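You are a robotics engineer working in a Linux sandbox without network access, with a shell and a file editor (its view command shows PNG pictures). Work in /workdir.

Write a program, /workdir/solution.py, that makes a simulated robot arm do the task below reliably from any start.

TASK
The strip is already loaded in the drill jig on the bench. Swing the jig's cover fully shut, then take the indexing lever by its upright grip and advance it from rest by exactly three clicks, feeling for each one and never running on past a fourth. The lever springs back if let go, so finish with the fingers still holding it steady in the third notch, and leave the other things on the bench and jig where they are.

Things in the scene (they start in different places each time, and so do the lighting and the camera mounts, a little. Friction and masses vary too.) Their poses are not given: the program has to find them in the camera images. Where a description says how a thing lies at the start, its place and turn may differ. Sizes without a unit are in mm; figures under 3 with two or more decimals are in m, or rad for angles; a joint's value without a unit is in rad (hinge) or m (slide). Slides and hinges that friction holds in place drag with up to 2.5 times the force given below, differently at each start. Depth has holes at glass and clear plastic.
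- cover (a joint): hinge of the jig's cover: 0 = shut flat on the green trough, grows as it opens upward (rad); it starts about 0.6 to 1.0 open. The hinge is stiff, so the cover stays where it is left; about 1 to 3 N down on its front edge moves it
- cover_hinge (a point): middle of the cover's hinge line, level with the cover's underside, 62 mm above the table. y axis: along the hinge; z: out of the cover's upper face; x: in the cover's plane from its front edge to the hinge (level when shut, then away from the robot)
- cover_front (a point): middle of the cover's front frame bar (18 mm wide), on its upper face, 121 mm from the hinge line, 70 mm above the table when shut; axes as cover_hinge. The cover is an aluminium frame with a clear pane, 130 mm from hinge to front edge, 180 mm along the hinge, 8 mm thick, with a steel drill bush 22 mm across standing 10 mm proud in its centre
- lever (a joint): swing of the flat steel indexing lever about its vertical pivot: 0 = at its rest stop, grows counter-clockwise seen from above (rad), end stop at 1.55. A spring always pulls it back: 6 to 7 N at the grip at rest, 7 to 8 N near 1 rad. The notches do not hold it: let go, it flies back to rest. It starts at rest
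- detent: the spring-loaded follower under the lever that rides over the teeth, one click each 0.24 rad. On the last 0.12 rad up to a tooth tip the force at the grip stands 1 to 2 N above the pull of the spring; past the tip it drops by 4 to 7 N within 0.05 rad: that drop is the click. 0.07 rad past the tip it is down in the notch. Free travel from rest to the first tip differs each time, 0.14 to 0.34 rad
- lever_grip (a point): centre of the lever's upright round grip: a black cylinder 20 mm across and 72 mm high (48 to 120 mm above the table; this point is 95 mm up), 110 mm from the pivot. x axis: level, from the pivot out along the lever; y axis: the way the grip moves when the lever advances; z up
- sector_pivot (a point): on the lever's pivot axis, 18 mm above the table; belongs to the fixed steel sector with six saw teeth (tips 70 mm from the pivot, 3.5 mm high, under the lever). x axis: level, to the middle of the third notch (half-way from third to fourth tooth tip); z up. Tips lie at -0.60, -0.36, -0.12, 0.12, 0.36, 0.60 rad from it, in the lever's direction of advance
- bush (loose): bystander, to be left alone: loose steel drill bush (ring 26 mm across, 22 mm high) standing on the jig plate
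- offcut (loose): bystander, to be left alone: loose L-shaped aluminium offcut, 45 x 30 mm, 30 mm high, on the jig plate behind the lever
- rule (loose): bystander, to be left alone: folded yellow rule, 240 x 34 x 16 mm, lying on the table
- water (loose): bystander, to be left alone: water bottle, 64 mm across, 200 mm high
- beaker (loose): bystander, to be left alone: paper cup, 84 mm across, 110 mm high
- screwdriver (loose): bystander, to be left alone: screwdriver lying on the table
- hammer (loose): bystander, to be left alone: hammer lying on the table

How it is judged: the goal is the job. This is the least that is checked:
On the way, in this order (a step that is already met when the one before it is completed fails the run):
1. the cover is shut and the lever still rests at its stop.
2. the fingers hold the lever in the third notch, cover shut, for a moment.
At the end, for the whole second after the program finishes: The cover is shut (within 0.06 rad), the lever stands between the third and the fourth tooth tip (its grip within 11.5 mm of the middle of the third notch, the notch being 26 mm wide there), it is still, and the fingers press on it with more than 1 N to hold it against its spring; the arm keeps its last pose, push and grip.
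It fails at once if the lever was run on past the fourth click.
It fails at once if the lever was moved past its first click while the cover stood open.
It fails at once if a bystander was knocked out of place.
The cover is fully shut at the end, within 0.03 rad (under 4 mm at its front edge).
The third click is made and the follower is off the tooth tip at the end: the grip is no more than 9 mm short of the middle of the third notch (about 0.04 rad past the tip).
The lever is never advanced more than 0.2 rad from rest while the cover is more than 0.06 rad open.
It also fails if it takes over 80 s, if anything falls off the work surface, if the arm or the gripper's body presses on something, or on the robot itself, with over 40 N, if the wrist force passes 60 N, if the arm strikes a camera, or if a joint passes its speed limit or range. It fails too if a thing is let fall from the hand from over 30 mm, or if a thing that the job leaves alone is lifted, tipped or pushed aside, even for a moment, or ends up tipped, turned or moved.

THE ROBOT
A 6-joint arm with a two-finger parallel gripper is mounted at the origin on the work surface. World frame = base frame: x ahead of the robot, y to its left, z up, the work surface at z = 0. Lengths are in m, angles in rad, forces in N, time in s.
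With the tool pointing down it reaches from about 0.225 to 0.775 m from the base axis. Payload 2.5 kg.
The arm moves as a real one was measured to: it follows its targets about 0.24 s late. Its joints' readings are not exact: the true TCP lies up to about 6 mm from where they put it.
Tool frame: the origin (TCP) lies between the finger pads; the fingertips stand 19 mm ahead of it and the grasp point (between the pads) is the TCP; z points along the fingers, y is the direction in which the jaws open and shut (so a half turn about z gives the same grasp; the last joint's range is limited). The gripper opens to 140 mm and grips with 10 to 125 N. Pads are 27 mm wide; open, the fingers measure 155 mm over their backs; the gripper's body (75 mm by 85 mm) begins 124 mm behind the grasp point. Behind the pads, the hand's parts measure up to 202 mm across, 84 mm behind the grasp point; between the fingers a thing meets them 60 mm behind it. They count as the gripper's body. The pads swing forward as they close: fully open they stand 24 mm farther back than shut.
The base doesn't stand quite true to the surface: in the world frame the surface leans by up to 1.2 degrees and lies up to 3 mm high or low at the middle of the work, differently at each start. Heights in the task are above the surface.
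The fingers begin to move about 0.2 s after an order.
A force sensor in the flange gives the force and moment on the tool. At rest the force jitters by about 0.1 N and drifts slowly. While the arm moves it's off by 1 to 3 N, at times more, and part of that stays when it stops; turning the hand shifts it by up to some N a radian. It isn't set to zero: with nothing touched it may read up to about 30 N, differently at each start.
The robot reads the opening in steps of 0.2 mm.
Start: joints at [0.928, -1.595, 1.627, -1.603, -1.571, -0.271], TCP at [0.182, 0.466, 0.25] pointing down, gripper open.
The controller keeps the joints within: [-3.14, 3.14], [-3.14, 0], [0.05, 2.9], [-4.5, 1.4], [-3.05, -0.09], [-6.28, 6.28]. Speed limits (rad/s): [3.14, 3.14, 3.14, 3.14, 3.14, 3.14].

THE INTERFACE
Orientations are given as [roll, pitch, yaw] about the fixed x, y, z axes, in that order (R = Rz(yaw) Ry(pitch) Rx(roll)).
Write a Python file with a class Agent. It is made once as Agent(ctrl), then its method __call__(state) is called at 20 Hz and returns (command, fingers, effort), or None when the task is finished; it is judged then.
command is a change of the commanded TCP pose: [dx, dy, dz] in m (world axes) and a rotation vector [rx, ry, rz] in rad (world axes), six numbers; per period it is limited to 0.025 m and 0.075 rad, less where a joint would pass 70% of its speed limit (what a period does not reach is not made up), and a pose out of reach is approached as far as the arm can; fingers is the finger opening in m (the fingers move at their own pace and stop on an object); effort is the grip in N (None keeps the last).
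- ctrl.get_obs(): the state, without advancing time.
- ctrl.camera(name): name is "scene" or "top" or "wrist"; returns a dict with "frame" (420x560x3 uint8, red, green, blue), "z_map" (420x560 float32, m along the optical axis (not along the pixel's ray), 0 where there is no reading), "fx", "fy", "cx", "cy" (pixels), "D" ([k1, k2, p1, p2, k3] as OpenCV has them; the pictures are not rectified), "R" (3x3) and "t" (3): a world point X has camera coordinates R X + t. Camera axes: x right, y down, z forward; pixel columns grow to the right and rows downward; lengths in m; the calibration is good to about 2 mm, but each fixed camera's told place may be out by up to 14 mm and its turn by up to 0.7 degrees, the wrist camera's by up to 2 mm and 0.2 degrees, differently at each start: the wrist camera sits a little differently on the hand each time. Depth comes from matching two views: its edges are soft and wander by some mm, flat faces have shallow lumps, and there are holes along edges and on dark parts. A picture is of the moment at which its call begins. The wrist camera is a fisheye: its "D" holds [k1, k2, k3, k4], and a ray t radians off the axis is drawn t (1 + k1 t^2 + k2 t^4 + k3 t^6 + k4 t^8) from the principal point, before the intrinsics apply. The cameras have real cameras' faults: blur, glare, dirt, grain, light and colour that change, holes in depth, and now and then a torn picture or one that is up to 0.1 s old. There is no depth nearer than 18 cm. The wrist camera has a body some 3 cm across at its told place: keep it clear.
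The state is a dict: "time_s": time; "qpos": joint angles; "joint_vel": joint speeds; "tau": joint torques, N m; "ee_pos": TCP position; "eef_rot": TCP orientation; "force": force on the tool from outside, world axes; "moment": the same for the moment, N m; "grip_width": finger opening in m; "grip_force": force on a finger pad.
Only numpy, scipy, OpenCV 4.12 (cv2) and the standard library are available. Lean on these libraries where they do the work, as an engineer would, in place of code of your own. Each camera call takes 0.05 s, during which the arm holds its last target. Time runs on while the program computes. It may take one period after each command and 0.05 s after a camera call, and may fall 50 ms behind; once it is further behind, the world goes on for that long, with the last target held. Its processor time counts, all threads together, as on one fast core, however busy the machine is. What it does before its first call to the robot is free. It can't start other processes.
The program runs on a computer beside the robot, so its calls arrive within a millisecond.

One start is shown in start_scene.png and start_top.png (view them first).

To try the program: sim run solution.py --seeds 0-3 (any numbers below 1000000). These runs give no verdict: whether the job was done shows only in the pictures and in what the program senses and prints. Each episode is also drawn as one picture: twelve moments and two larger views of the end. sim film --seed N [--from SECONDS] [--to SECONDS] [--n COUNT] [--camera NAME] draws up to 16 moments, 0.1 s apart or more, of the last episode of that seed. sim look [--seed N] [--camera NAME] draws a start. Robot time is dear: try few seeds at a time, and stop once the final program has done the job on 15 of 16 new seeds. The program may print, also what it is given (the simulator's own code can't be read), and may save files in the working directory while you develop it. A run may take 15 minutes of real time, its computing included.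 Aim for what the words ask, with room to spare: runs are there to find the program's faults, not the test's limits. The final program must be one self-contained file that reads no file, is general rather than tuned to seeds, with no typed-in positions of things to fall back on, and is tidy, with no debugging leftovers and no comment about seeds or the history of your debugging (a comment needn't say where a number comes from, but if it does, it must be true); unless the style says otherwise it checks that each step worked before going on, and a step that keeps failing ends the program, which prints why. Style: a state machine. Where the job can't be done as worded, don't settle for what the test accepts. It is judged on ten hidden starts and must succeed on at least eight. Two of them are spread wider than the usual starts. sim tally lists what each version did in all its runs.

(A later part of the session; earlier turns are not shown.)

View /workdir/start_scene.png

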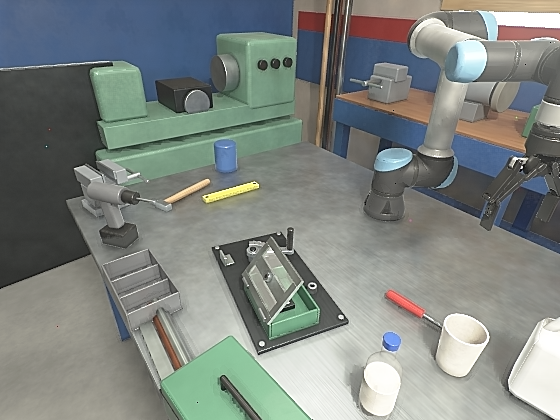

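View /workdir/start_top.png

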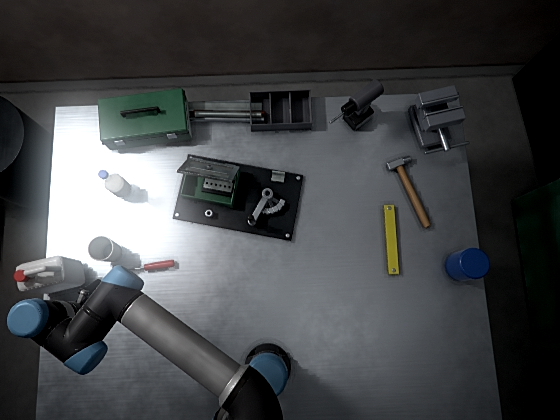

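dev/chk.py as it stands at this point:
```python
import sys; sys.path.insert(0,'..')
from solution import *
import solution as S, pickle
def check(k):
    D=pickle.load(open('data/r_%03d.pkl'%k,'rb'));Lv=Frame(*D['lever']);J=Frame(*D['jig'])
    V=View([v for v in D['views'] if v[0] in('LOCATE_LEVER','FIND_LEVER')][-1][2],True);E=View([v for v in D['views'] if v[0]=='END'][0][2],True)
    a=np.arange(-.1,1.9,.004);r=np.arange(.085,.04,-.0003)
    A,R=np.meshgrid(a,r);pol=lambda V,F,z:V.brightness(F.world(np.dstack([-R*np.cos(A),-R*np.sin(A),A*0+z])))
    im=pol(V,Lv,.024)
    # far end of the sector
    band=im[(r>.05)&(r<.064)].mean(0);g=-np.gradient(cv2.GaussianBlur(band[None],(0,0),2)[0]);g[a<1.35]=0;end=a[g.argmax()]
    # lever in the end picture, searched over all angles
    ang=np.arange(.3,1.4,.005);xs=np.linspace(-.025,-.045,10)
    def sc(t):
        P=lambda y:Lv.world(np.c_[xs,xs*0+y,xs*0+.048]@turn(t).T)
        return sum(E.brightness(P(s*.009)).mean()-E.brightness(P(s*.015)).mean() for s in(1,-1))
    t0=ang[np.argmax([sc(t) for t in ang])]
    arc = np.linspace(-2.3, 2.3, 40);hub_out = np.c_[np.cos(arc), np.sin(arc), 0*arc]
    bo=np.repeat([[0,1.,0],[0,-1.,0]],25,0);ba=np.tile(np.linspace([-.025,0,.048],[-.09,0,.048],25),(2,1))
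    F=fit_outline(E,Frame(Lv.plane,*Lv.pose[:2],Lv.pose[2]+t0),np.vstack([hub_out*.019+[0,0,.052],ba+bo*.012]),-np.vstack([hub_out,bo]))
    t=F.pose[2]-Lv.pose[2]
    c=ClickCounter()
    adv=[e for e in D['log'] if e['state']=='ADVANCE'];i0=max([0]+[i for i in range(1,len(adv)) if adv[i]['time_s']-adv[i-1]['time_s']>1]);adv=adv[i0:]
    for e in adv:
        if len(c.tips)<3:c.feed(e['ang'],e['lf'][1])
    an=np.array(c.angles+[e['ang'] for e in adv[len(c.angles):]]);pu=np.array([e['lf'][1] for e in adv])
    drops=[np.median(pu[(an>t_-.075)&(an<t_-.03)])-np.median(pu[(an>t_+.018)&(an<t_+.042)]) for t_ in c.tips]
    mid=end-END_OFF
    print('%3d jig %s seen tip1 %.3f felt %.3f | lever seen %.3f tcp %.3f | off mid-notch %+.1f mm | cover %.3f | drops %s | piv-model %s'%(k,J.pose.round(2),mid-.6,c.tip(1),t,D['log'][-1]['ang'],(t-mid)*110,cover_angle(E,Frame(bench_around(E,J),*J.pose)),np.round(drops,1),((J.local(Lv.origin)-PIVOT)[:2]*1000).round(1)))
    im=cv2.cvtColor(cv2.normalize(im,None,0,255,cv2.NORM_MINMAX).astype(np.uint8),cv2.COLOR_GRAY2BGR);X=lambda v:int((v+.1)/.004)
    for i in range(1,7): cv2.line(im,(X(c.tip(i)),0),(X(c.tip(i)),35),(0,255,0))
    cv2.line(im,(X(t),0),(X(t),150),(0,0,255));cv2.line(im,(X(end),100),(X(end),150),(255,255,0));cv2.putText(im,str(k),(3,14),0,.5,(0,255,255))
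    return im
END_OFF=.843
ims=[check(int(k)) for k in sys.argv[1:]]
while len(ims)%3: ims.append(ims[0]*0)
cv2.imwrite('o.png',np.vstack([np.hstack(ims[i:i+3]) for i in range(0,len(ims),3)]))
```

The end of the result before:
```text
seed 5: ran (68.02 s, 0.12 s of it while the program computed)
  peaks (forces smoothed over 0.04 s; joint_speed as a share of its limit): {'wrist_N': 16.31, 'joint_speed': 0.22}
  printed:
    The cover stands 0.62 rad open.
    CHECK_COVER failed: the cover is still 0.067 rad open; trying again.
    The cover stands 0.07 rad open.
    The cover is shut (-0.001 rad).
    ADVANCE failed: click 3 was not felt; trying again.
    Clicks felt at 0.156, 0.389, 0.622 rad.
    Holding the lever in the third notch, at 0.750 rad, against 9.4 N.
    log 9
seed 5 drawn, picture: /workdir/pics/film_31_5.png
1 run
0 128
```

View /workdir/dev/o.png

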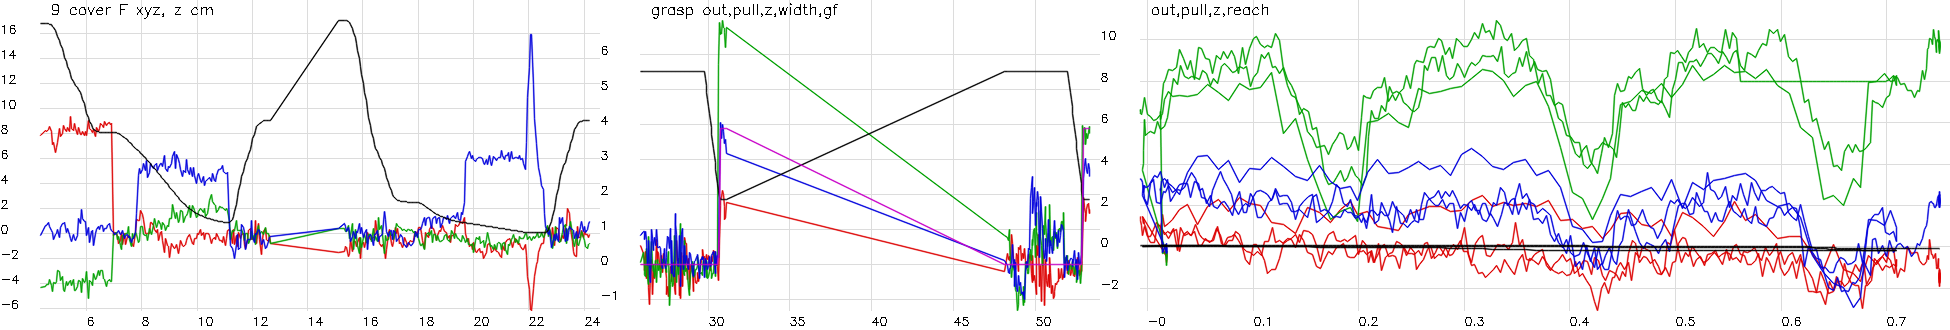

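```bash
cd /workdir; cat solution.py; awk 'length>110' solution.py
```

```text
"""Shut the drill jig's cover, then advance its indexing lever by three felt clicks and hold it.

The top camera finds the jig's plate roughly, the wrist camera measures cover and lever, and the
flange's force sensor tells when the cover is seated and when the follower drops off each tooth.
"""
from enum import Enum, auto

import cv2
import numpy as np
from scipy.ndimage import map_coordinates
from scipy.optimize import minimize
from scipy.spatial.transform import Rotation

PERIOD = 0.05
TIME_LIMIT = 78.0
MAX_TRIES = 3

# The jig's shape, in its own frame: origin on the bench under the middle of the plate,
# x from the cover's front edge to its hinge, y along the hinge, z up.
PLATE_HALF = np.array([0.120, 0.210])
PLATE_TOP = 0.012
HINGE = np.array([0.085, 0.100, 0.062])
COVER_LENGTH, COVER_HALF_WIDTH, COVER_THICKNESS = 0.130, 0.090, 0.008
PIVOT = np.array([0.020, -0.100, 0.0])
LEVER_REST = -0.30
LEVER_TOP, LEVER_HALF_WIDTH = 0.048, 0.012
HUB_TOP, HUB_RADIUS = 0.052, 0.019
GRIP_REACH, GRIP_HEIGHT, GRIP_WIDTH = 0.110, 0.095, 0.020
TOOTH_PITCH = 0.24
FIRST_TIP = (0.14, 0.34)
CLICKS = 3

# The hand, and how it works.
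FINGERTIP, PAD_HALF_WIDTH = 0.019, 0.0135
HAND_DOWN = np.diag([1.0, -1.0, -1.0])
TRAVEL_HEIGHT, HOVER_HEIGHT = 0.29, 0.17
PUSH_RADIUS = 0.119
SHUT_ANGLE = 0.02
SEAT_FORCE = 12.0
JAM_FORCE = 25.0
APPROACH_OPENING = 0.055
GRIP_EFFORT = 40.0
LEVER_SPEED = 0.07
CLICK_DROP = 2.5


class StepFailed(Exception):
    """A step did not work; the message says why."""


def turn(angle):
    return Rotation.from_euler("z", angle).as_matrix()


# ---------------------------------------------------------------------------------- seeing

class View:
    """The median of a few pictures from one still camera, with its point cloud."""

    def __init__(self, shots, fisheye):
        cam = shots[-1]
        self.model = cv2.fisheye if fisheye else cv2
        self.R, self.t, self.D = (np.asarray(cam[key], float) for key in "RtD")
        self.K = np.array([[cam["fx"], 0, cam["cx"]], [0, cam["fy"], cam["cy"]], [0, 0, 1.0]])
        greys = [cv2.cvtColor(shot["frame"], cv2.COLOR_RGB2GRAY) for shot in shots]
        self.grey = cv2.GaussianBlur(np.median(greys, axis=0).astype(np.float32), (0, 0), 0.7)
        depth = np.median([shot["z_map"] for shot in shots], axis=0)
        rows, cols = np.nonzero(depth > 0)
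        if len(rows) < 1000:
            raise StepFailed("the camera gives no depth")
        pixels = np.stack([cols, rows], -1).astype(float)[None]
        rays = self.model.undistortPoints(pixels, self.K, self.D).reshape(-1, 2)
        points = np.c_[rays, np.ones(len(rays))] * depth[rows, cols, None]
        self.cloud = (points[np.hypot(*rays.T) < 2.0] - self.t) @ self.R

    def brightness(self, points):
        """The grey value with which each world point is drawn."""
        local = points.reshape(1, -1, 3) @ self.R.T + self.t
        uv = self.model.projectPoints(local, np.zeros(3), np.zeros(3), self.K, self.D)[0]
        grey = map_coordinates(self.grey, uv.reshape(-1, 2).T[::-1], order=1, mode="nearest")
        return grey.reshape(points.shape[:-1])


class Frame:
    """A frame lying on the bench z = a x + b y + c, at (x, y) and turned by yaw."""

    def __init__(self, plane, x, y, yaw):
        self.plane, self.pose = plane, np.array([x, y, yaw])
        self.origin = np.array([x, y, plane @ [x, y, 1.0]])
        lean = Rotation.from_rotvec([plane[1], -plane[0], 0.0])
        self.R = lean.as_matrix() @ turn(yaw)

    def world(self, points):
        return np.asarray(points) @ self.R.T + self.origin

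    def local(self, points):
        return (np.asarray(points) - self.origin) @ self.R

    def hand(self, angle=0.0):
        """The hand pointing down at the bench, its jaws opening along y turned by `angle`."""
        return Rotation.from_matrix(self.R @ turn(angle) @ HAND_DOWN)


def fit_plane(points):
    """The plane z = a x + b y + c through the bulk of the points."""
    if len(points) < 300:
        raise StepFailed("too little of the bench is seen")
    points = points[::max(1, len(points) // 5000)]
    design = np.c_[points[:, :2], np.ones(len(points))]
    plane = np.array([0.0, 0.0, np.median(points[:, 2])])
    for band in (0.015, 0.010, 0.007, 0.005, 0.005):
        near = np.abs(design @ plane - points[:, 2]) < band
        plane = np.linalg.lstsq(design[near], points[near, 2], rcond=None)[0]
    return plane


def bench_around(view, jig):
    """The plane of the bench just outside the jig's plate."""
    local = jig.local(view.cloud)
    outside = np.max(np.abs(local[:, :2]) - PLATE_HALF, axis=1)
    return fit_plane(view.cloud[(outside > 0.025) & (outside < 0.15) & (np.abs(local[:, 2]) < 0.04)])


def search_plate(view, plane, centre, radius, yaws):
    """Place and turn of the best dark rectangle of the plate's size, and its score (at most 1)."""
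    cell = 0.005
    half = int((radius + np.hypot(*PLATE_HALF)) / cell) + 3
    span = np.arange(-half, half + 1) * cell
    dx, dy = np.meshgrid(span, span, indexing="ij")
    ground = Frame(plane, *centre, 0.0).world(np.dstack([dx, dy, np.full_like(dx, PLATE_TOP)]))
    image = np.log(view.brightness(ground) + 10.0)
    too_far = np.hypot(dx, dy) > radius
    hx, hy = np.round(PLATE_HALF / cell).astype(int)
    best_pose, best_score = None, -np.inf
    for yaw in yaws:
        warp = cv2.getRotationMatrix2D((half, half), -np.degrees(yaw), 1.0)
        turned = cv2.warpAffine(image, warp, image.shape, borderMode=cv2.BORDER_REPLICATE)
        score = np.zeros_like(turned)
        for axis, reach, side in ((0, hx, (2 * hy + 1, 1)), (1, hy, (1, 2 * hx + 1))):
            step = np.roll(turned, -2, axis) - np.roll(turned, 2, axis)
            step = cv2.blur(np.tanh(step / 0.3), side)
            score += (np.roll(step, -reach, axis) - np.roll(step, reach, axis)) / 4
        score[too_far] = -np.inf
        i, j = np.unravel_index(score.argmax(), score.shape)
        if score[i, j] > best_score:
            place = centre + turn(yaw)[:2, :2] @ [span[i], span[j]]
            best_pose, best_score = np.r_[place, yaw], score[i, j]
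    return best_pose, best_score


def fit_outline(view, start, rim, to_light):
    """Move the frame `start` until the points `rim` lie on edges that brighten along `to_light`."""
    def cost(pose, width):
        sides = np.stack([rim + width * to_light, rim - width * to_light])
        light, dark = view.brightness(Frame(start.plane, *pose).world(sides))
        return -np.mean(np.tanh(2 * (light - dark) / (light + dark + 20.0)))

    pose = start.pose
    for width in (0.005, 0.002):
        simplex = pose + np.vstack([np.zeros(3), np.diag([0.002, 0.002, 0.015])])
        pose = minimize(cost, pose, args=(width,), method="Nelder-Mead",
                        options=dict(initial_simplex=simplex, xatol=1e-4, fatol=1e-4)).x
    return Frame(start.plane, *pose)


def find_jig(view, guess=None):
    """The jig's frame, sought near `guess` or else everywhere in front of the robot."""
    if guess is None:
        centre, radius, yaws = np.array([0.5, 0.0]), 0.42, np.arange(-0.9, 0.91, 0.03)
        near = np.hypot(*(view.cloud[:, :2] - centre).T) < radius
        plane = fit_plane(view.cloud[near & (np.abs(view.cloud[:, 2]) < 0.05)])
    else:
        centre, radius, yaws = guess.pose[:2], 0.06, guess.pose[2] + np.arange(-0.1, 0.11, 0.02)
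        plane = bench_around(view, guess)
    pose, score = search_plate(view, plane, centre, radius, yaws)
    if score < 0.4:
        raise StepFailed("the jig's plate is not seen")
    normals = np.repeat([[-1.0, 0.0], [1.0, 0.0], [0.0, -1.0], [0.0, 1.0]], 50, axis=0)
    along = np.tile(np.linspace(-0.95, 0.95, 50), 4)[:, None] * normals[:, ::-1]
    rim = np.c_[(normals + along) * PLATE_HALF, np.full(len(normals), PLATE_TOP)]
    start = Frame(bench_around(view, Frame(plane, *pose)), *pose)
    return fit_outline(view, start, rim, np.c_[normals, np.zeros(len(normals))])


def cover_angle(view, jig):
    """How far the cover stands open: the slope of its frame's upper face in the depth picture."""
    x, y, z = (jig.local(view.cloud) - HINGE).T
    keep = (np.abs(y) < COVER_HALF_WIDTH) & (np.hypot(x, z) < COVER_LENGTH) & (z > 0.002)
    x, z = x[keep], z[keep]
    trials = np.arange(-0.02, 1.6, 0.01)[:, None]
    along = -x * np.cos(trials) + z * np.sin(trials)
    above = x * np.sin(trials) + z * np.cos(trials) - COVER_THICKNESS
    best = np.sum((np.abs(above) < 0.003) & (along > 0.04), axis=1).argmax()
    along, above = along[best], above[best]
    line = np.zeros(2)
    for band in (0.005, 0.003, 0.002):
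        face = (np.abs(above - np.polyval(line, along)) < band) & (along > 0.003)
        if face.sum() < 150 or along[face].std() < 0.02:
            raise StepFailed("the cover is not seen")
        line = np.polyfit(along[face], above[face], 1)
    return float(trials[best, 0] + np.arctan(line[0]))


def find_lever(view, jig):
    """The frame under the lever's pivot whose -x axis runs out along the resting lever."""
    arc = np.linspace(-2.3, 2.3, 40)
    hub_out = np.c_[np.cos(arc), np.sin(arc), np.zeros_like(arc)]
    bar_out = np.repeat([[0.0, 1.0, 0.0], [0.0, -1.0, 0.0]], 25, axis=0)
    bar_axis = np.tile(np.linspace([-0.025, 0, LEVER_TOP], [-0.09, 0, LEVER_TOP], 25), (2, 1))
    rim = np.vstack([hub_out * HUB_RADIUS + [0, 0, HUB_TOP], bar_axis + bar_out * LEVER_HALF_WIDTH])
    start = Frame(jig.plane, *jig.world(PIVOT)[:2], jig.pose[2] + LEVER_REST)
    lever = fit_outline(view, start, rim, -np.vstack([hub_out, bar_out]))
    shift = lever.pose - start.pose
    if np.hypot(*shift[:2]) > 0.008 or abs(shift[2]) > 0.08:
        raise StepFailed("the lever is not seen resting on the jig")
    return lever


# --------------------------------------------------------------------------------- feeling

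class ClickCounter:
    """Finds the tooth tips in the pull of the lever, fed as (angle, force) while it advances."""

    def __init__(self):
        self.angles, self.pulls, self.tips = [], [], []

    def window(self):
        """The span of lever angles in which the next click must come."""
        if not self.tips:
            return FIRST_TIP[0] - 0.07, FIRST_TIP[1] + 0.09
        due = self.tip(len(self.tips) + 1)
        return due - 0.05, due + 0.08

    def feed(self, angle, pull):
        """A click is a lasting drop from the crest of the last stretch; the tip lies on its slope."""
        self.angles.append(angle)
        self.pulls.append(pull)
        earliest, latest = self.window()
        if angle > latest:
            raise StepFailed(f"click {len(self.tips) + 1} was not felt")
        if angle > earliest:
            crest = np.percentile(np.array(self.pulls)[np.array(self.angles) > angle - 0.08], 75)
            if crest - np.median(self.pulls[-5:]) > CLICK_DROP:
                self.tips.append(float(np.median(self.angles[-5:])))

    def tip(self, number):
        """Where the tip of this number (the first is 1) lies, going by all the clicks so far."""
        first = np.array(self.tips) - TOOTH_PITCH * np.arange(len(self.tips))
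        return float(np.median(first)) + TOOTH_PITCH * (number - 1)


# ---------------------------------------------------------------------------------- moving

class Arm:
    """Keeps the commanded pose. Its motions are generators of one command a period."""

    def __init__(self, state):
        self.state = state
        self.pos = np.array(state["ee_pos"], float)
        self.rot = self.orientation()
        self.opening, self.effort = float(state["grip_width"]), GRIP_EFFORT
        self.free_readings = []
        self.hand_offset, self.world_offset = np.zeros(3), np.zeros(3)

    def orientation(self):
        return Rotation.from_euler("xyz", self.state["eef_rot"])

    def force(self):
        """The outside force on the hand, in world axes."""
        return self.state["force"] - self.orientation().apply(self.hand_offset) - self.world_offset

    def step(self, pos, rot):
        change = np.r_[pos - self.pos, (rot * self.rot.inv()).as_rotvec()]
        self.pos, self.rot = np.array(pos), rot
        return change, self.opening, self.effort

    def wait(self, seconds):
        for _ in range(round(seconds / PERIOD)):
            yield self.step(self.pos, self.rot)

    def zero_force(self):
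        """Take the sensor's offset while touching nothing.

        One part of it turns with the hand and one does not. The readings at all the orientations
        so far tell them apart.
        """
        readings = []
        for command in self.wait(0.4):
            yield command
            readings.append(self.state["force"])
        reading, rot = np.mean(readings, axis=0), self.orientation()
        self.free_readings.append((np.hstack([rot.as_matrix(), np.eye(3)]), reading))
        design, values = (np.concatenate(part) for part in zip(*self.free_readings))
        self.hand_offset = np.linalg.lstsq(design, values, rcond=0.05)[0][:3]
        self.world_offset = reading - rot.apply(self.hand_offset)

    def move(self, pos, rot=None, speed=0.2, max_force=JAM_FORCE, settle=0.5):
        """A smooth straight move. On meeting more than `max_force` it backs off and fails."""
        start_pos, start_rot = self.pos, self.rot
        path = pos - start_pos
        spin = np.zeros(3) if rot is None else (rot * start_rot.inv()).as_rotvec()
        seconds = max(np.linalg.norm(path) / speed, np.linalg.norm(spin) / 0.6, 0.4)
        for s in np.linspace(0.0, 1.0, int(seconds / PERIOD) + 2)[1:]:
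            if np.linalg.norm(self.force()) > max_force:
                yield from self.stop(-0.01 * path / max(np.linalg.norm(path), 1e-6))
                raise StepFailed("the hand met something on its way")
            s = s * s * (3 - 2 * s)
            yield self.step(start_pos + s * path, Rotation.from_rotvec(s * spin) * start_rot)
        yield from self.wait(settle)
        if settle and np.linalg.norm(self.state["ee_pos"] - self.pos) > 0.005:
            self.pos, self.rot = np.array(self.state["ee_pos"], float), self.orientation()
            raise StepFailed("the hand did not get where it was sent")

    def stop(self, offset=0.0):
        """Call the target back to where the arm is, plus `offset`."""
        goal = self.state["ee_pos"] + offset
        for pos in np.linspace(self.pos, goal, int(np.linalg.norm(goal - self.pos) / 0.015) + 2)[1:]:
            yield self.step(pos, self.rot)
        yield from self.wait(0.4)


# --------------------------------------------------------------------------- state machine

class State(Enum):
    LOCATE_JIG = auto()
    SURVEY = auto()
    SHUT_COVER = auto()
    CHECK_COVER = auto()
    LOCATE_LEVER = auto()
    GRASP = auto()
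    ADVANCE = auto()
    HOLD = auto()
    RETURN_LEVER = auto()
    DONE = auto()


class Agent:
    """Each state is a generator of commands that returns the next state or raises StepFailed."""

    def __init__(self, ctrl):
        self.ctrl = ctrl
        self.arm = Arm(ctrl.get_obs())
        self.jig = self.lever = None    # Frames
        self.cover = None               # the cover's angle as last seen
        self.swing = self.reach = None  # the hand's commanded angle and radius about the pivot
        self.rest = None                # the swing at which the grip was taken
        self.state = State.LOCATE_JIG
        self.failures = dict.fromkeys(State, 0)
        self.machine = self.run()

    def __call__(self, state):
        self.arm.state = state
        if state["time_s"] > TIME_LIMIT:
            print(f"Gave up in {self.state.name}: out of time.")
            return None
        return next(self.machine, None)

    def run(self):
        # state: (what it does, the state to go on from when it fails)
        table = {
            State.LOCATE_JIG: (self.locate_jig, State.LOCATE_JIG),
            State.SURVEY: (self.survey, State.SURVEY),
            State.SHUT_COVER: (self.shut_cover, State.SURVEY),
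            State.CHECK_COVER: (self.check_cover, State.SURVEY),
            State.LOCATE_LEVER: (self.locate_lever, State.LOCATE_LEVER),
            State.GRASP: (self.grasp, State.RETURN_LEVER),
            State.ADVANCE: (self.advance, State.RETURN_LEVER),
            State.HOLD: (self.hold, State.RETURN_LEVER),
            State.RETURN_LEVER: (self.return_lever, State.RETURN_LEVER),
        }
        while self.state is not State.DONE:
            action, recovery = table[self.state]
            try:
                self.state = yield from action()
            except StepFailed as why:
                self.failures[self.state] += 1
                if self.failures[self.state] >= MAX_TRIES:
                    print(f"Gave up in {self.state.name}: {why}.")
                    return
                print(f"{self.state.name} failed: {why}; trying again.")
                self.state = recovery

    # Helpers

    def look(self, camera):
        return View([self.ctrl.camera(camera) for _ in range(3)], fisheye=camera == "wrist")

    def look_from(self, place, angle=0.0):
        """A wrist view from `place` over the jig, shifted after each failure to get past glare."""
        shift = np.array([-0.025, -0.015, 0.0]) * self.failures[self.state]
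        yield from self.arm.move(self.jig.world(place + shift), self.jig.hand(angle), settle=0.7)
        return self.look("wrist")

    def rise(self, height):
        """Straight up to at least `height` above the bench."""
        short = height - self.jig.local(self.arm.pos)[2]
        if short > 0.001:
            yield from self.arm.move(self.arm.pos + [0, 0, short], speed=0.1, max_force=np.inf, settle=0)

    def push_point(self, angle):
        """The TCP's place when the shut fingertips' near edge lies on the cover's front bar."""
        c, s = np.cos(angle), np.sin(angle)
        touch = HINGE + PUSH_RADIUS * np.array([-c, 0, s]) + COVER_THICKNESS * np.array([s, 0, c])
        return self.jig.world(touch + [PAD_HALF_WIDTH, 0, FINGERTIP])

    def grip_pose(self):
        """The hand's pose on the lever's grip, at the commanded swing and reach."""
        place = turn(self.swing) @ [-self.reach, 0, GRIP_HEIGHT]
        return self.lever.world(place), self.lever.hand(self.swing)

    def lever_angle(self):
        x, y, _ = self.lever.local(self.arm.state["ee_pos"])
        return float(np.arctan2(-y, -x))

    def lever_force(self):
        """The force on the hand: (outward along the lever, back towards its rest stop)."""
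        force = self.arm.force() @ self.lever.R @ turn(self.lever_angle())
        return -force[0], force[1]

    def holding(self):
        state = self.arm.state
        return abs(state["grip_width"] - GRIP_WIDTH) < 0.006 and state["grip_force"] > 5.0

    def check_hold(self):
        if not self.holding():
            raise StepFailed("the fingers do not hold the lever's grip")
        if np.linalg.norm(self.arm.force()) > JAM_FORCE:
            raise StepFailed("the lever jams")

    def follow_lever(self, rate):
        """One period's command: swing at `rate`, giving way to any force along the lever."""
        outward, _ = self.lever_force()
        excess = outward - np.clip(outward, -1.5, 1.5)
        self.reach += PERIOD * np.clip(0.0004 * excess, -0.003, 0.003)
        self.swing += PERIOD * rate
        return self.arm.step(*self.grip_pose())

    # States

    def locate_jig(self):
        """Find the plate roughly with a fixed camera."""
        yield from self.arm.zero_force()
        self.jig = find_jig(self.look("scene" if self.failures[self.state] % 2 else "top"))
        return State.SURVEY

    def survey(self):
        """Measure the plate and the cover's angle from above."""
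        yield from self.rise(TRAVEL_HEIGHT)
        self.arm.opening = 0.0
        view = yield from self.look_from([-0.07, 0.05, 0.26])
        self.jig = find_jig(view, self.jig)
        self.cover = cover_angle(view, self.jig)
        print(f"The cover stands {self.cover:.2f} rad open.")
        return State.SHUT_COVER

    def shut_cover(self):
        """Press the front bar down along its arc until the cover is felt to seat."""
        arm = self.arm
        angle, drag = self.cover + 0.15, 0.0
        yield from arm.move(self.push_point(angle) + [0, 0, 0.035], self.jig.hand(), speed=0.12, settle=0)
        yield from arm.move(self.push_point(angle), speed=0.06)
        yield from arm.zero_force()
        while angle > -0.1:
            force = arm.force()
            if angle > 0.1:
                drag += 0.1 * (force[2] - drag)
            elif force[2] > max(SEAT_FORCE, drag + SEAT_FORCE / 2):
                yield from arm.stop()
                return State.CHECK_COVER
            if np.linalg.norm(force) > JAM_FORCE:
                yield from arm.stop([0, 0, 0.005])
                raise StepFailed("the cover jams")
            angle -= PERIOD * np.clip(1.2 * (angle - 0.05), 0.03, 0.25)
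            yield arm.step(self.push_point(angle), arm.rot)
        raise StepFailed("the cover was not felt to seat")

    def check_cover(self):
        """Lift off and see that the cover stays flat."""
        yield from self.rise(0.15)
        view = yield from self.look_from([-0.06, 0.08, 0.18])
        self.cover = cover_angle(view, Frame(bench_around(view, self.jig), *self.jig.pose))
        if self.cover > SHUT_ANGLE:
            raise StepFailed(f"the cover is still {self.cover:.3f} rad open")
        print(f"The cover is shut ({self.cover:.3f} rad).")
        return State.LOCATE_LEVER

    def locate_lever(self):
        """Measure the pivot and the resting lever from just above its grip."""
        self.arm.opening = APPROACH_OPENING
        yield from self.rise(HOVER_HEIGHT)
        above = PIVOT + turn(LEVER_REST) @ [-GRIP_REACH, 0, HOVER_HEIGHT]
        view = yield from self.look_from(above, LEVER_REST)
        self.jig = find_jig(view, self.jig)
        self.lever = find_lever(view, self.jig)
        return State.GRASP

    def grasp(self):
        """Lower the open fingers round the grip and close them without forcing the rest stop."""
        arm = self.arm
        self.swing, self.rest, self.reach = 0.0, 0.0, GRIP_REACH
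        place, hand = self.grip_pose()
        yield from arm.move(place + [0, 0, HOVER_HEIGHT - GRIP_HEIGHT], hand, speed=0.1, settle=0.3)
        yield from arm.zero_force()
        yield from arm.move(place, speed=0.05, max_force=10.0)
        yield from arm.zero_force()
        for _ in range(round(1.6 / PERIOD)):
            arm.opening = max(arm.opening - 0.04 * PERIOD, 0.0)
            _, pull = self.lever_force()
            yield self.follow_lever(0.005 * max(-pull - 1.0, 0.0))
        self.rest = self.swing
        self.check_hold()
        return State.ADVANCE

    def advance(self):
        """Swing slowly, counting the clicks, and stop in the middle of the third notch."""
        clicks = ClickCounter()
        while len(clicks.tips) < CLICKS:
            self.check_hold()
            clicks.feed(self.lever_angle(), self.lever_force()[1])
            yield self.follow_lever(LEVER_SPEED)
        print("Clicks felt at " + ", ".join(f"{tip:.3f}" for tip in clicks.tips) + " rad.")
        notch = clicks.tip(CLICKS) + TOOTH_PITCH / 2
        while self.lever_angle() < notch - 0.003:
            self.check_hold()
            if self.swing > notch + 0.04:
                raise StepFailed("the lever does not follow into the notch")
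            yield self.follow_lever(np.clip(1.5 * (notch - self.lever_angle()), 0.015, LEVER_SPEED))
        return State.HOLD

    def hold(self):
        """Let the arm come to rest and feel that it still carries the spring."""
        yield from self.arm.wait(1.5)
        self.check_hold()
        _, pull = self.lever_force()
        if pull < 2.0:
            raise StepFailed("the lever's spring is not felt")
        print(f"Holding the lever in the third notch, at {self.lever_angle():.3f} rad, against {pull:.1f} N.")
        return State.DONE

    def return_lever(self):
        """Lead the lever back to its stop and let go, so that the count can start afresh."""
        while self.holding() and self.swing > self.rest + 0.02 and self.lever_force()[1] > -JAM_FORCE:
            yield self.follow_lever(-0.2)
        yield from self.arm.wait(0.3)
        self.arm.opening = APPROACH_OPENING
        yield from self.arm.wait(0.8)
        return State.LOCATE_LEVER
```

```bash
cd /workdir; python3 - <<'E'
s=open('solution.py').read()
def rep(a,b):
    global s
    assert s.count(a)==1,a
    s=s.replace(a,b)
rep('FIRST_TIP[0] - 0.07','FIRST_TIP[0] - 0.05')
rep('''        self.jig = find_jig(view, self.jig)
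        self.lever = find_lever(view, self.jig)
''','''        self.lever = find_lever(view, reseat(view, self.jig))
''')
rep('cover_angle(view, Frame(bench_around(view, self.jig), *self.jig.pose))','cover_angle(view, reseat(view, self.jig))')
rep('''def bench_around(view, jig):
    """The plane of the bench just outside the jig's plate."""''','''def reseat(view, jig):
    """The jig's frame laid on the bench as this view sees it just outside the plate."""''')
rep('''    return fit_plane(view.cloud[(outside > 0.025) & (outside < 0.15) & (np.abs(local[:, 2]) < 0.04)])
''','''    bench = (outside > 0.025) & (outside < 0.15) & (np.abs(local[:, 2]) < 0.04)
    return Frame(fit_plane(view.cloud[bench]), *jig.pose)
''')
rep('plane = bench_around(view, guess)','plane = reseat(view, guess).plane')
rep('start = Frame(bench_around(view, Frame(plane, *pose)), *pose)','start = reseat(view, Frame(plane, *pose))')
rep('''PUSH_RADIUS = 0.119
SHUT_ANGLE = 0.02
SEAT_FORCE = 12.0
JAM_FORCE = 25.0
APPROACH_OPENING = 0.055
GRIP_EFFORT = 40.0
LEVER_SPEED = 0.07
CLICK_DROP = 2.5
''','''PUSH_RADIUS = 0.119       # m from the hinge to where the fingertips press
SHUT_ANGLE = 0.02         # rad up to which the cover counts as shut
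SEAT_FORCE = 12.0         # N that show the cover is down on the trough
JAM_FORCE = 25.0          # N at which a motion is broken off
APPROACH_OPENING = 0.055  # m
GRIP_EFFORT = 40.0        # N
LEVER_SPEED = 0.07        # rad/s
CLICK_DROP = 2.5          # N by which the pull must fall to count as a click
''')
rep('LEVER_REST = -0.30\n','LEVER_REST = -0.30  # the resting lever points along -x turned by this\n')
open('solution.py','w').write(s)
E
cd dev; sed -i 's/Frame(bench_around(E,J),\*J.pose)/reseat(E,J)/' chk.py; cat > v10.py <<'E'
import sys; sys.path.insert(0,'..')
from solution import *
import pickle
for k in range(1,10):
    D=pickle.load(open('data/r_%03d.pkl'%k,'rb'));g=lambda n:[v for v in D['views'] if v[0]==n][0][2]
    G=find_jig(View(g('LOCATE_JIG'),False));V=View(g('SURVEY'),True);J=find_jig(V,G)
    sc=search_plate(V,J.plane,J.pose[:2],.02,[J.pose[2]])[1]
    W=View([v for v in D['views'] if v[0]=='LOCATE_LEVER'][-1][2],True);L=find_lever(W,reseat(W,J))
    print(k,round(sc,2),((J.local(L.origin)-PIVOT)*1000).round(1),round(L.pose[2]-J.pose[2]+.3,3),(L.pose-D['lever'][1:]).round(4))
E
python3 v10.py
```

```text
1 0.76 [-3.   0.7 -1.3] -0.001 [-0.     -0.     -0.0001]
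2 0.86 [-2.   0.4 -1.1] -0.007 [-0.  0.  0.]
3 0.7 [-0.6 -0.3  0.1] 0.006 [ 0. -0. -0.]
4 0.88 [-3.   0.7 -0.9] -0.006 [-0.      0.      0.0001]
5 0.88 [-2.3  1.2 -1.1] -0.009 [ 0.0001 -0.0001 -0.0004]
6 0.81 [-1.7 -0.2 -0.8] -0.003 [0. 0. 0.]
7 0.77 [-2.7  1.3 -1.3] -0.005 [ 0.     -0.     -0.0001]
8 0.82 [-1.9  1.5 -0.9] -0.002 [-0.     -0.      0.0001]
9 0.84 [-2.3 -0.8 -0.7] -0.006 [-0. -0.  0.]
```

```bash
cd /workdir; sim run solution.py --seeds 1000-1007
```

```text
seed 1000: ran (40.52 s, 0.17 s of it while the program computed)
  peaks (forces smoothed over 0.04 s; joint_speed as a share of its limit): {'wrist_N': 18.19, 'joint_speed': 0.24}
  printed:
    The cover stands 0.82 rad open.
    The cover is shut (-0.001 rad).
    Clicks felt at 0.295, 0.536, 0.769 rad.
    Holding the lever in the third notch, at 0.897 rad, against 9.6 N.
seed 1001: ran (37.8 s, 0.15 s of it while the program computed)
  peaks (forces smoothed over 0.04 s; joint_speed as a share of its limit): {'wrist_N': 17.11, 'joint_speed': 0.25}
  printed:
    The cover stands 0.66 rad open.
    The cover is shut (-0.001 rad).
    Clicks felt at 0.155, 0.400, 0.634 rad.
    Holding the lever in the third notch, at 0.755 rad, against 8.6 N.
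seed 1002: ran (39.8 s, 0.15 s of it while the program computed)
  peaks (forces smoothed over 0.04 s; joint_speed as a share of its limit): {'wrist_N': 16.43, 'joint_speed': 0.23}
  printed:
    The cover stands 0.94 rad open.
    The cover is shut (-0.001 rad).
    Clicks felt at 0.178, 0.412, 0.653 rad.
    Holding the lever in the third notch, at 0.774 rad, against 8.7 N.
seed 1003: ran (40.78 s, 0.13 s of it while the program computed)
  peaks (forces smoothed over 0.04 s; joint_speed as a share of its limit): {'wrist_N': 16.1, 'joint_speed': 0.24}
  printed:
    The cover stands 0.99 rad open.
    The cover is shut (-0.000 rad).
    Clicks felt at 0.269, 0.507, 0.764 rad.
    Holding the lever in the third notch, at 0.870 rad, against 5.8 N.
seed 1004: ran (39.81 s, 0.11 s of it while the program computed)
  peaks (forces smoothed over 0.04 s; joint_speed as a share of its limit): {'wrist_N': 16.65, 'joint_speed': 0.24}
  printed:
    The cover stands 0.71 rad open.
    The cover is shut (-0.001 rad).
    Clicks felt at 0.265, 0.507, 0.748 rad.
    Holding the lever in the third notch, at 0.867 rad, against 8.1 N.
seed 1005: ran (39.64 s, 0.14 s of it while the program computed)
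  peaks (forces smoothed over 0.04 s; joint_speed as a share of its limit): {'wrist_N': 18.49, 'joint_speed': 0.21}
  printed:
    The cover stands 0.96 rad open.
    The cover is shut (-0.000 rad).
    Clicks felt at 0.225, 0.466, 0.699 rad.
    Holding the lever in the third notch, at 0.826 rad, against 10.3 N.
seed 1006: ran (38.74 s, 0.14 s of it while the program computed)
  peaks (forces smoothed over 0.04 s; joint_speed as a share of its limit): {'wrist_N': 17.45, 'joint_speed': 0.24}
  printed:
    The cover stands 0.87 rad open.
    The cover is shut (-0.000 rad).
    Clicks felt at 0.225, 0.458, 0.691 rad.
    Holding the lever in the third notch, at 0.819 rad, against 9.6 N.
seed 1007: ran (38.09 s, 0.14 s of it while the program computed)
  peaks (forces smoothed over 0.04 s; joint_speed as a share of its limit): {'wrist_N': 17.72, 'joint_speed': 0.2}
  printed:
    The cover stands 0.74 rad open.
    The cover is shut (-0.001 rad).
    Clicks felt at 0.184, 0.425, 0.662 rad.
    Holding the lever in the third notch, at 0.785 rad, against 10.7 N.
seed 1000 drawn, picture: /workdir/pics/film_39_1000.png
seed 1001 drawn, picture: /workdir/pics/film_39_1001.png
seed 1002 drawn, picture: /workdir/pics/film_39_1002.png
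seed 1003 drawn, picture: /workdir/pics/film_39_1003.png
seed 1004 drawn, picture: /workdir/pics/film_39_1004.png
seed 1005 drawn, picture: /workdir/pics/film_39_1005.png
seed 1006 drawn, picture: /workdir/pics/film_39_1006.png
seed 1007 drawn, picture: /workdir/pics/film_39_1007.png
8 run
```

```bash
cd /workdir; sim run solution.py --seeds 1008-1015; cd dev; cat > tiles.py <<'E'
import cv2,glob,numpy as np
a=[];b=[]
for s in range(1000,1016):
    im=cv2.imread(glob.glob(f'../pics/film_*_{s}.png')[0])
    t=cv2.resize(im[675+150:675+240,290-60:290+60],None,fx=4,fy=4,interpolation=cv2.INTER_CUBIC)
    t=cv2.normalize(t,None,0,255,cv2.NORM_MINMAX);cv2.putText(t,str(s),(4,20),0,.7,(0,255,255),2);a.append(t)
    f=im[60:225,0:300];l=im[450+60:675,900:1200]
    b.append(cv2.resize(np.dstack([cv2.cvtColor(x,cv2.COLOR_BGR2GRAY) for x in(f,f,l)]),None,fx=1.6,fy=1.6,interpolation=cv2.INTER_CUBIC))
for n,v in(('o.png',a),('o2.png',b)): cv2.imwrite(n,np.vstack([np.hstack(v[i:i+4]) for i in range(0,16,4)]))
E
python3 tiles.py
```

View /workdir/dev/o.png

View /workdir/dev/o2.png

```text
seed 1008: ran (37.83 s, 0.12 s of it while the program computed)
  peaks (forces smoothed over 0.04 s; joint_speed as a share of its limit): {'wrist_N': 18.88, 'joint_speed': 0.26}
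  printed:
    The cover stands 0.71 rad open.
    The cover is shut (0.000 rad).
    Clicks felt at 0.161, 0.403, 0.647 rad.
    Holding the lever in the third notch, at 0.763 rad, against 8.0 N.
seed 1009: ran (38.78 s, 0.12 s of it while the program computed)
  peaks (forces smoothed over 0.04 s; joint_speed as a share of its limit): {'wrist_N': 16.94, 'joint_speed': 0.23}
  printed:
    The cover stands 0.61 rad open.
    The cover is shut (-0.001 rad).
    Clicks felt at 0.267, 0.493, 0.742 rad.
    Holding the lever in the third notch, at 0.863 rad, against 7.2 N.
seed 1010: ran (38.29 s, 0.14 s of it while the program computed)
  peaks (forces smoothed over 0.04 s; joint_speed as a share of its limit): {'wrist_N': 14.73, 'joint_speed': 0.21}
  printed:
    The cover stands 0.63 rad open.
    The cover is shut (-0.001 rad).
    Clicks felt at 0.256, 0.505, 0.734 rad.
    Holding the lever in the third notch, at 0.857 rad, against 7.0 N.
seed 1011: ran (41.68 s, 0.13 s of it while the program computed)
  peaks (forces smoothed over 0.04 s; joint_speed as a share of its limit): {'wrist_N': 16.45, 'joint_speed': 0.22}
  printed:
    The cover stands 1.00 rad open.
    The cover is shut (0.000 rad).
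    Clicks felt at 0.348, 0.585, 0.822 rad.
    Holding the lever in the third notch, at 0.946 rad, against 7.7 N.
seed 1012: ran (38.68 s, 0.13 s of it while the program computed)
  peaks (forces smoothed over 0.04 s; joint_speed as a share of its limit): {'wrist_N': 16.09, 'joint_speed': 0.21}
  printed:
    The cover stands 1.00 rad open.
    The cover is shut (-0.001 rad).
    Clicks felt at 0.196, 0.445, 0.675 rad.
    Holding the lever in the third notch, at 0.797 rad, against 6.1 N.
seed 1013: ran (41.27 s, 0.12 s of it while the program computed)
  peaks (forces smoothed over 0.04 s; joint_speed as a share of its limit): {'wrist_N': 15.02, 'joint_speed': 0.23}
  printed:
    The cover stands 0.91 rad open.
    The cover is shut (0.001 rad).
    Clicks felt at 0.271, 0.512, 0.753 rad.
    Holding the lever in the third notch, at 0.873 rad, against 7.3 N.
seed 1014: ran (39.76 s, 0.11 s of it while the program computed)
  peaks (forces smoothed over 0.04 s; joint_speed as a share of its limit): {'wrist_N': 17.02, 'joint_speed': 0.23}
  printed:
    The cover stands 0.83 rad open.
    The cover is shut (-0.001 rad).
    Clicks felt at 0.280, 0.517, 0.759 rad.
    Holding the lever in the third notch, at 0.880 rad, against 8.4 N.
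seed 1015: ran (38.81 s, 0.16 s of it while the program computed)
  peaks (forces smoothed over 0.04 s; joint_speed as a share of its limit): {'wrist_N': 16.1, 'joint_speed': 0.21}
  printed:
    The cover stands 0.73 rad open.
    The cover is shut (-0.000 rad).
    Clicks felt at 0.263, 0.508, 0.745 rad.
    Holding the lever in the third notch, at 0.867 rad, against 10.4 N.
seed 1008 drawn, picture: /workdir/pics/film_47_1008.png
seed 1009 drawn, picture: /workdir/pics/film_47_1009.png
seed 1010 drawn, picture: /workdir/pics/film_47_1010.png
seed 1011 drawn, picture: /workdir/pics/film_47_1011.png
seed 1012 drawn, picture: /workdir/pics/film_47_1012.png
seed 1013 drawn, picture: /workdir/pics/film_47_1013.png
seed 1014 drawn, picture: /workdir/pics/film_47_1014.png
seed 1015 drawn, picture: /workdir/pics/film_47_1015.png
8 run
```

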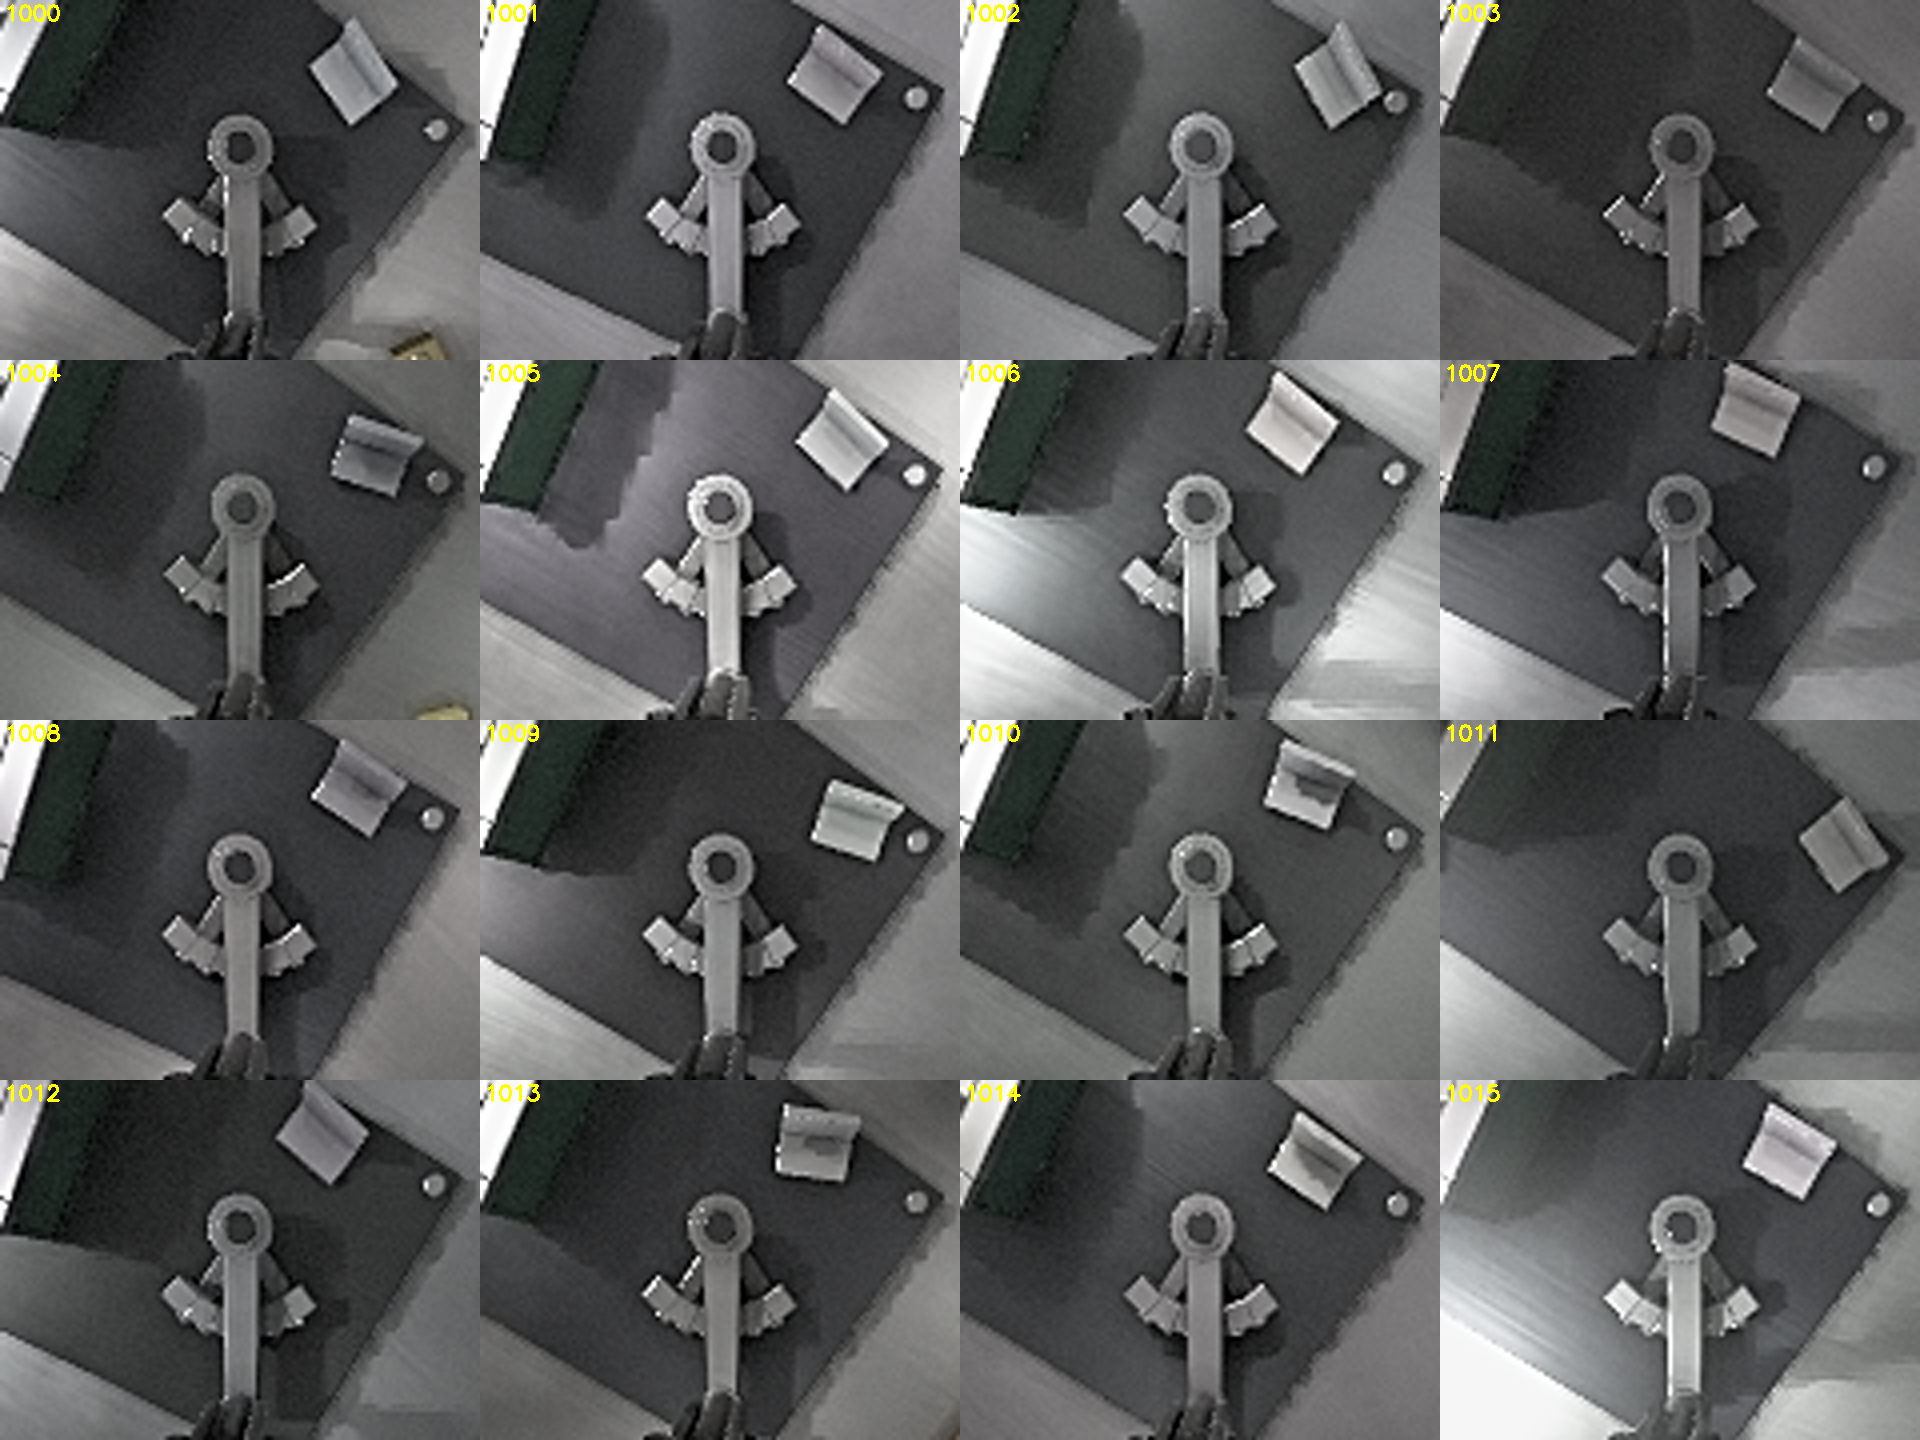

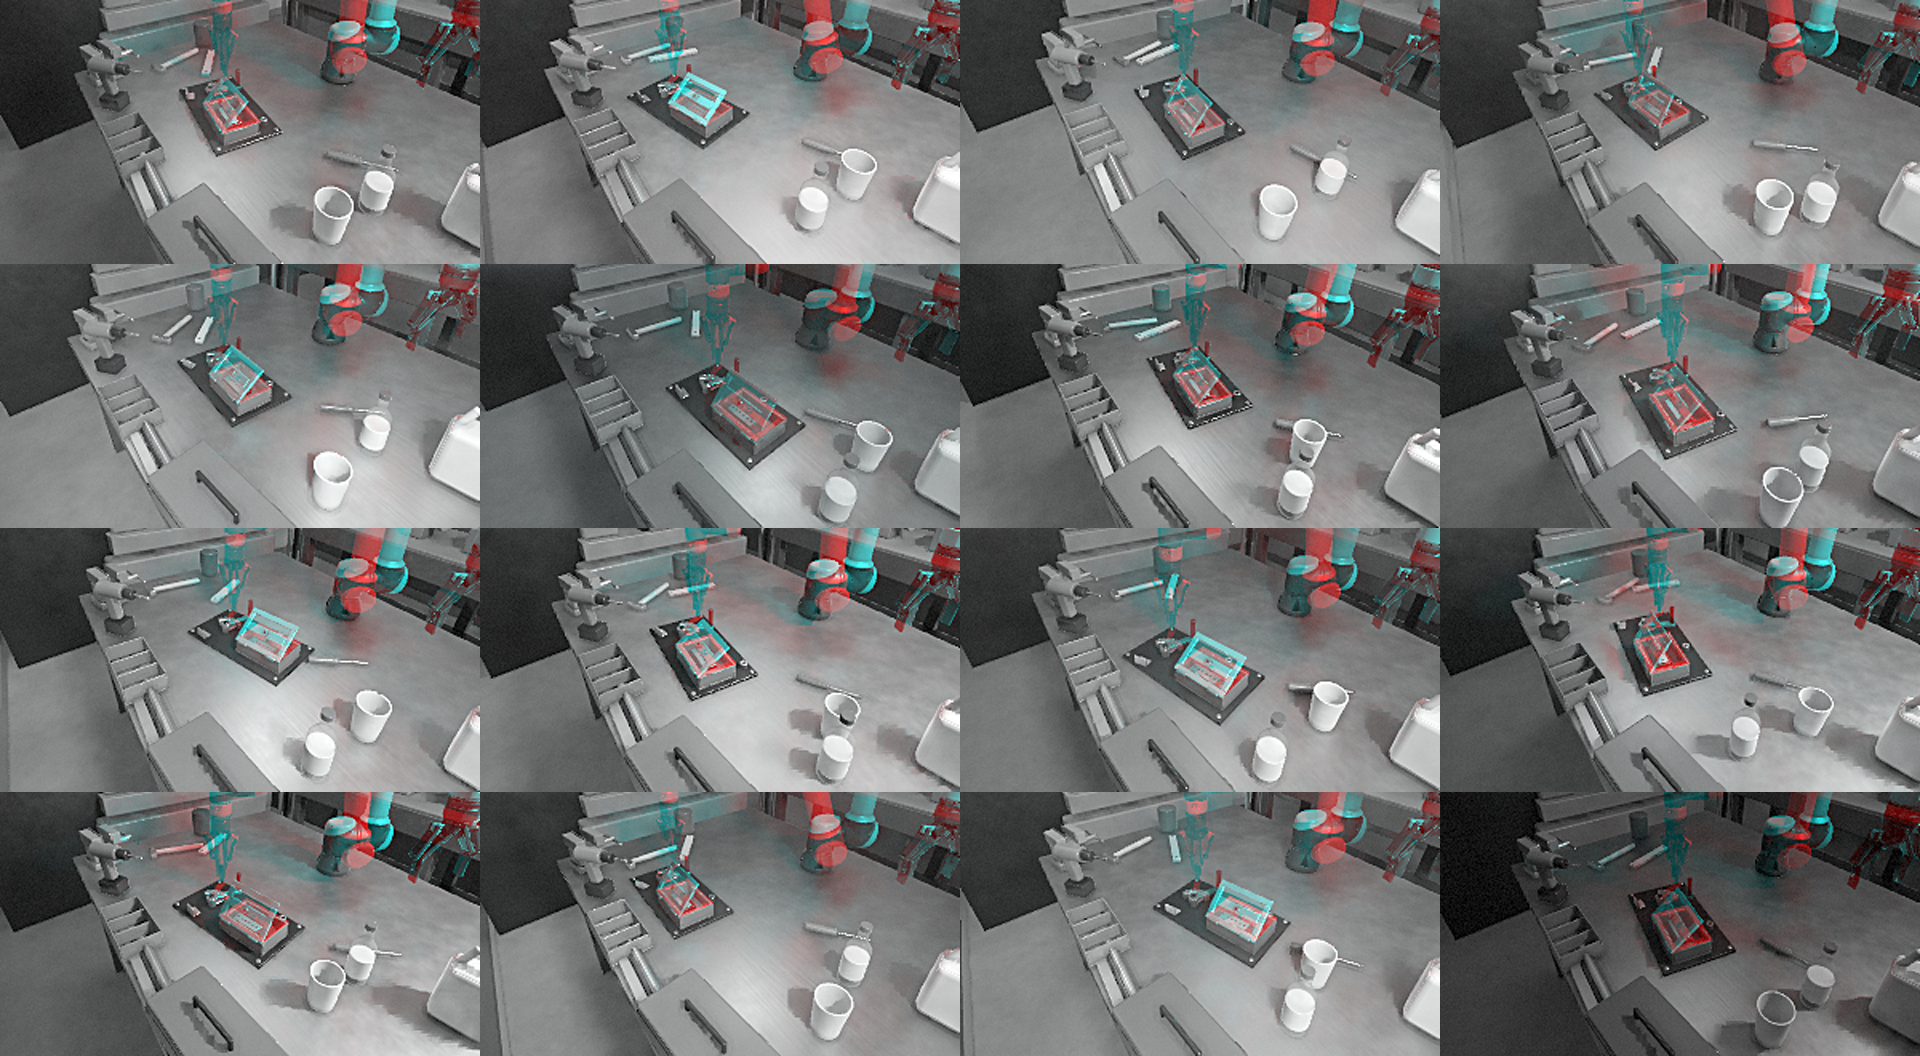

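```bash
cd /workdir; sim tally; rm -rf __pycache__; ls
```

```text
version 1, dev/probe0.py: 16 runs, on seeds 0-15; peak wrist force 0 N, highest fall 0 mm, largest shift of a thing to be left alone 0 mm
version 2, dev/probe1.py: 5 runs, on seeds 0-2,8,11; peak wrist force 1 N, highest fall 0 mm, largest shift of a thing to be left alone 0 mm
version 3, dev/logged.py: 1 runs, on seeds 0; peak wrist force 15 N, highest fall 0 mm, largest shift of a thing to be left alone 0 mm
version 4, dev/logged.py: 4 runs, on seeds 1-4; peak wrist force 17 N, highest fall 0 mm, largest shift of a thing to be left alone 0 mm
version 5, dev/logged.py: 4 runs, on seeds 8-11; peak wrist force 17 N, highest fall 0 mm, largest shift of a thing to be left alone 0 mm
version 6, dev/faulty.py: 1 runs, on seeds 5; peak wrist force 16 N, highest fall 0 mm, largest shift of a thing to be left alone 0 mm
version 7, solution.py as it stands: 16 runs, on seeds 1000-1015; peak wrist force 19 N, highest fall 0 mm, largest shift of a thing to be left alone 0 mm
dev
pics
solution.py
start_scene.png
start_top.png
```

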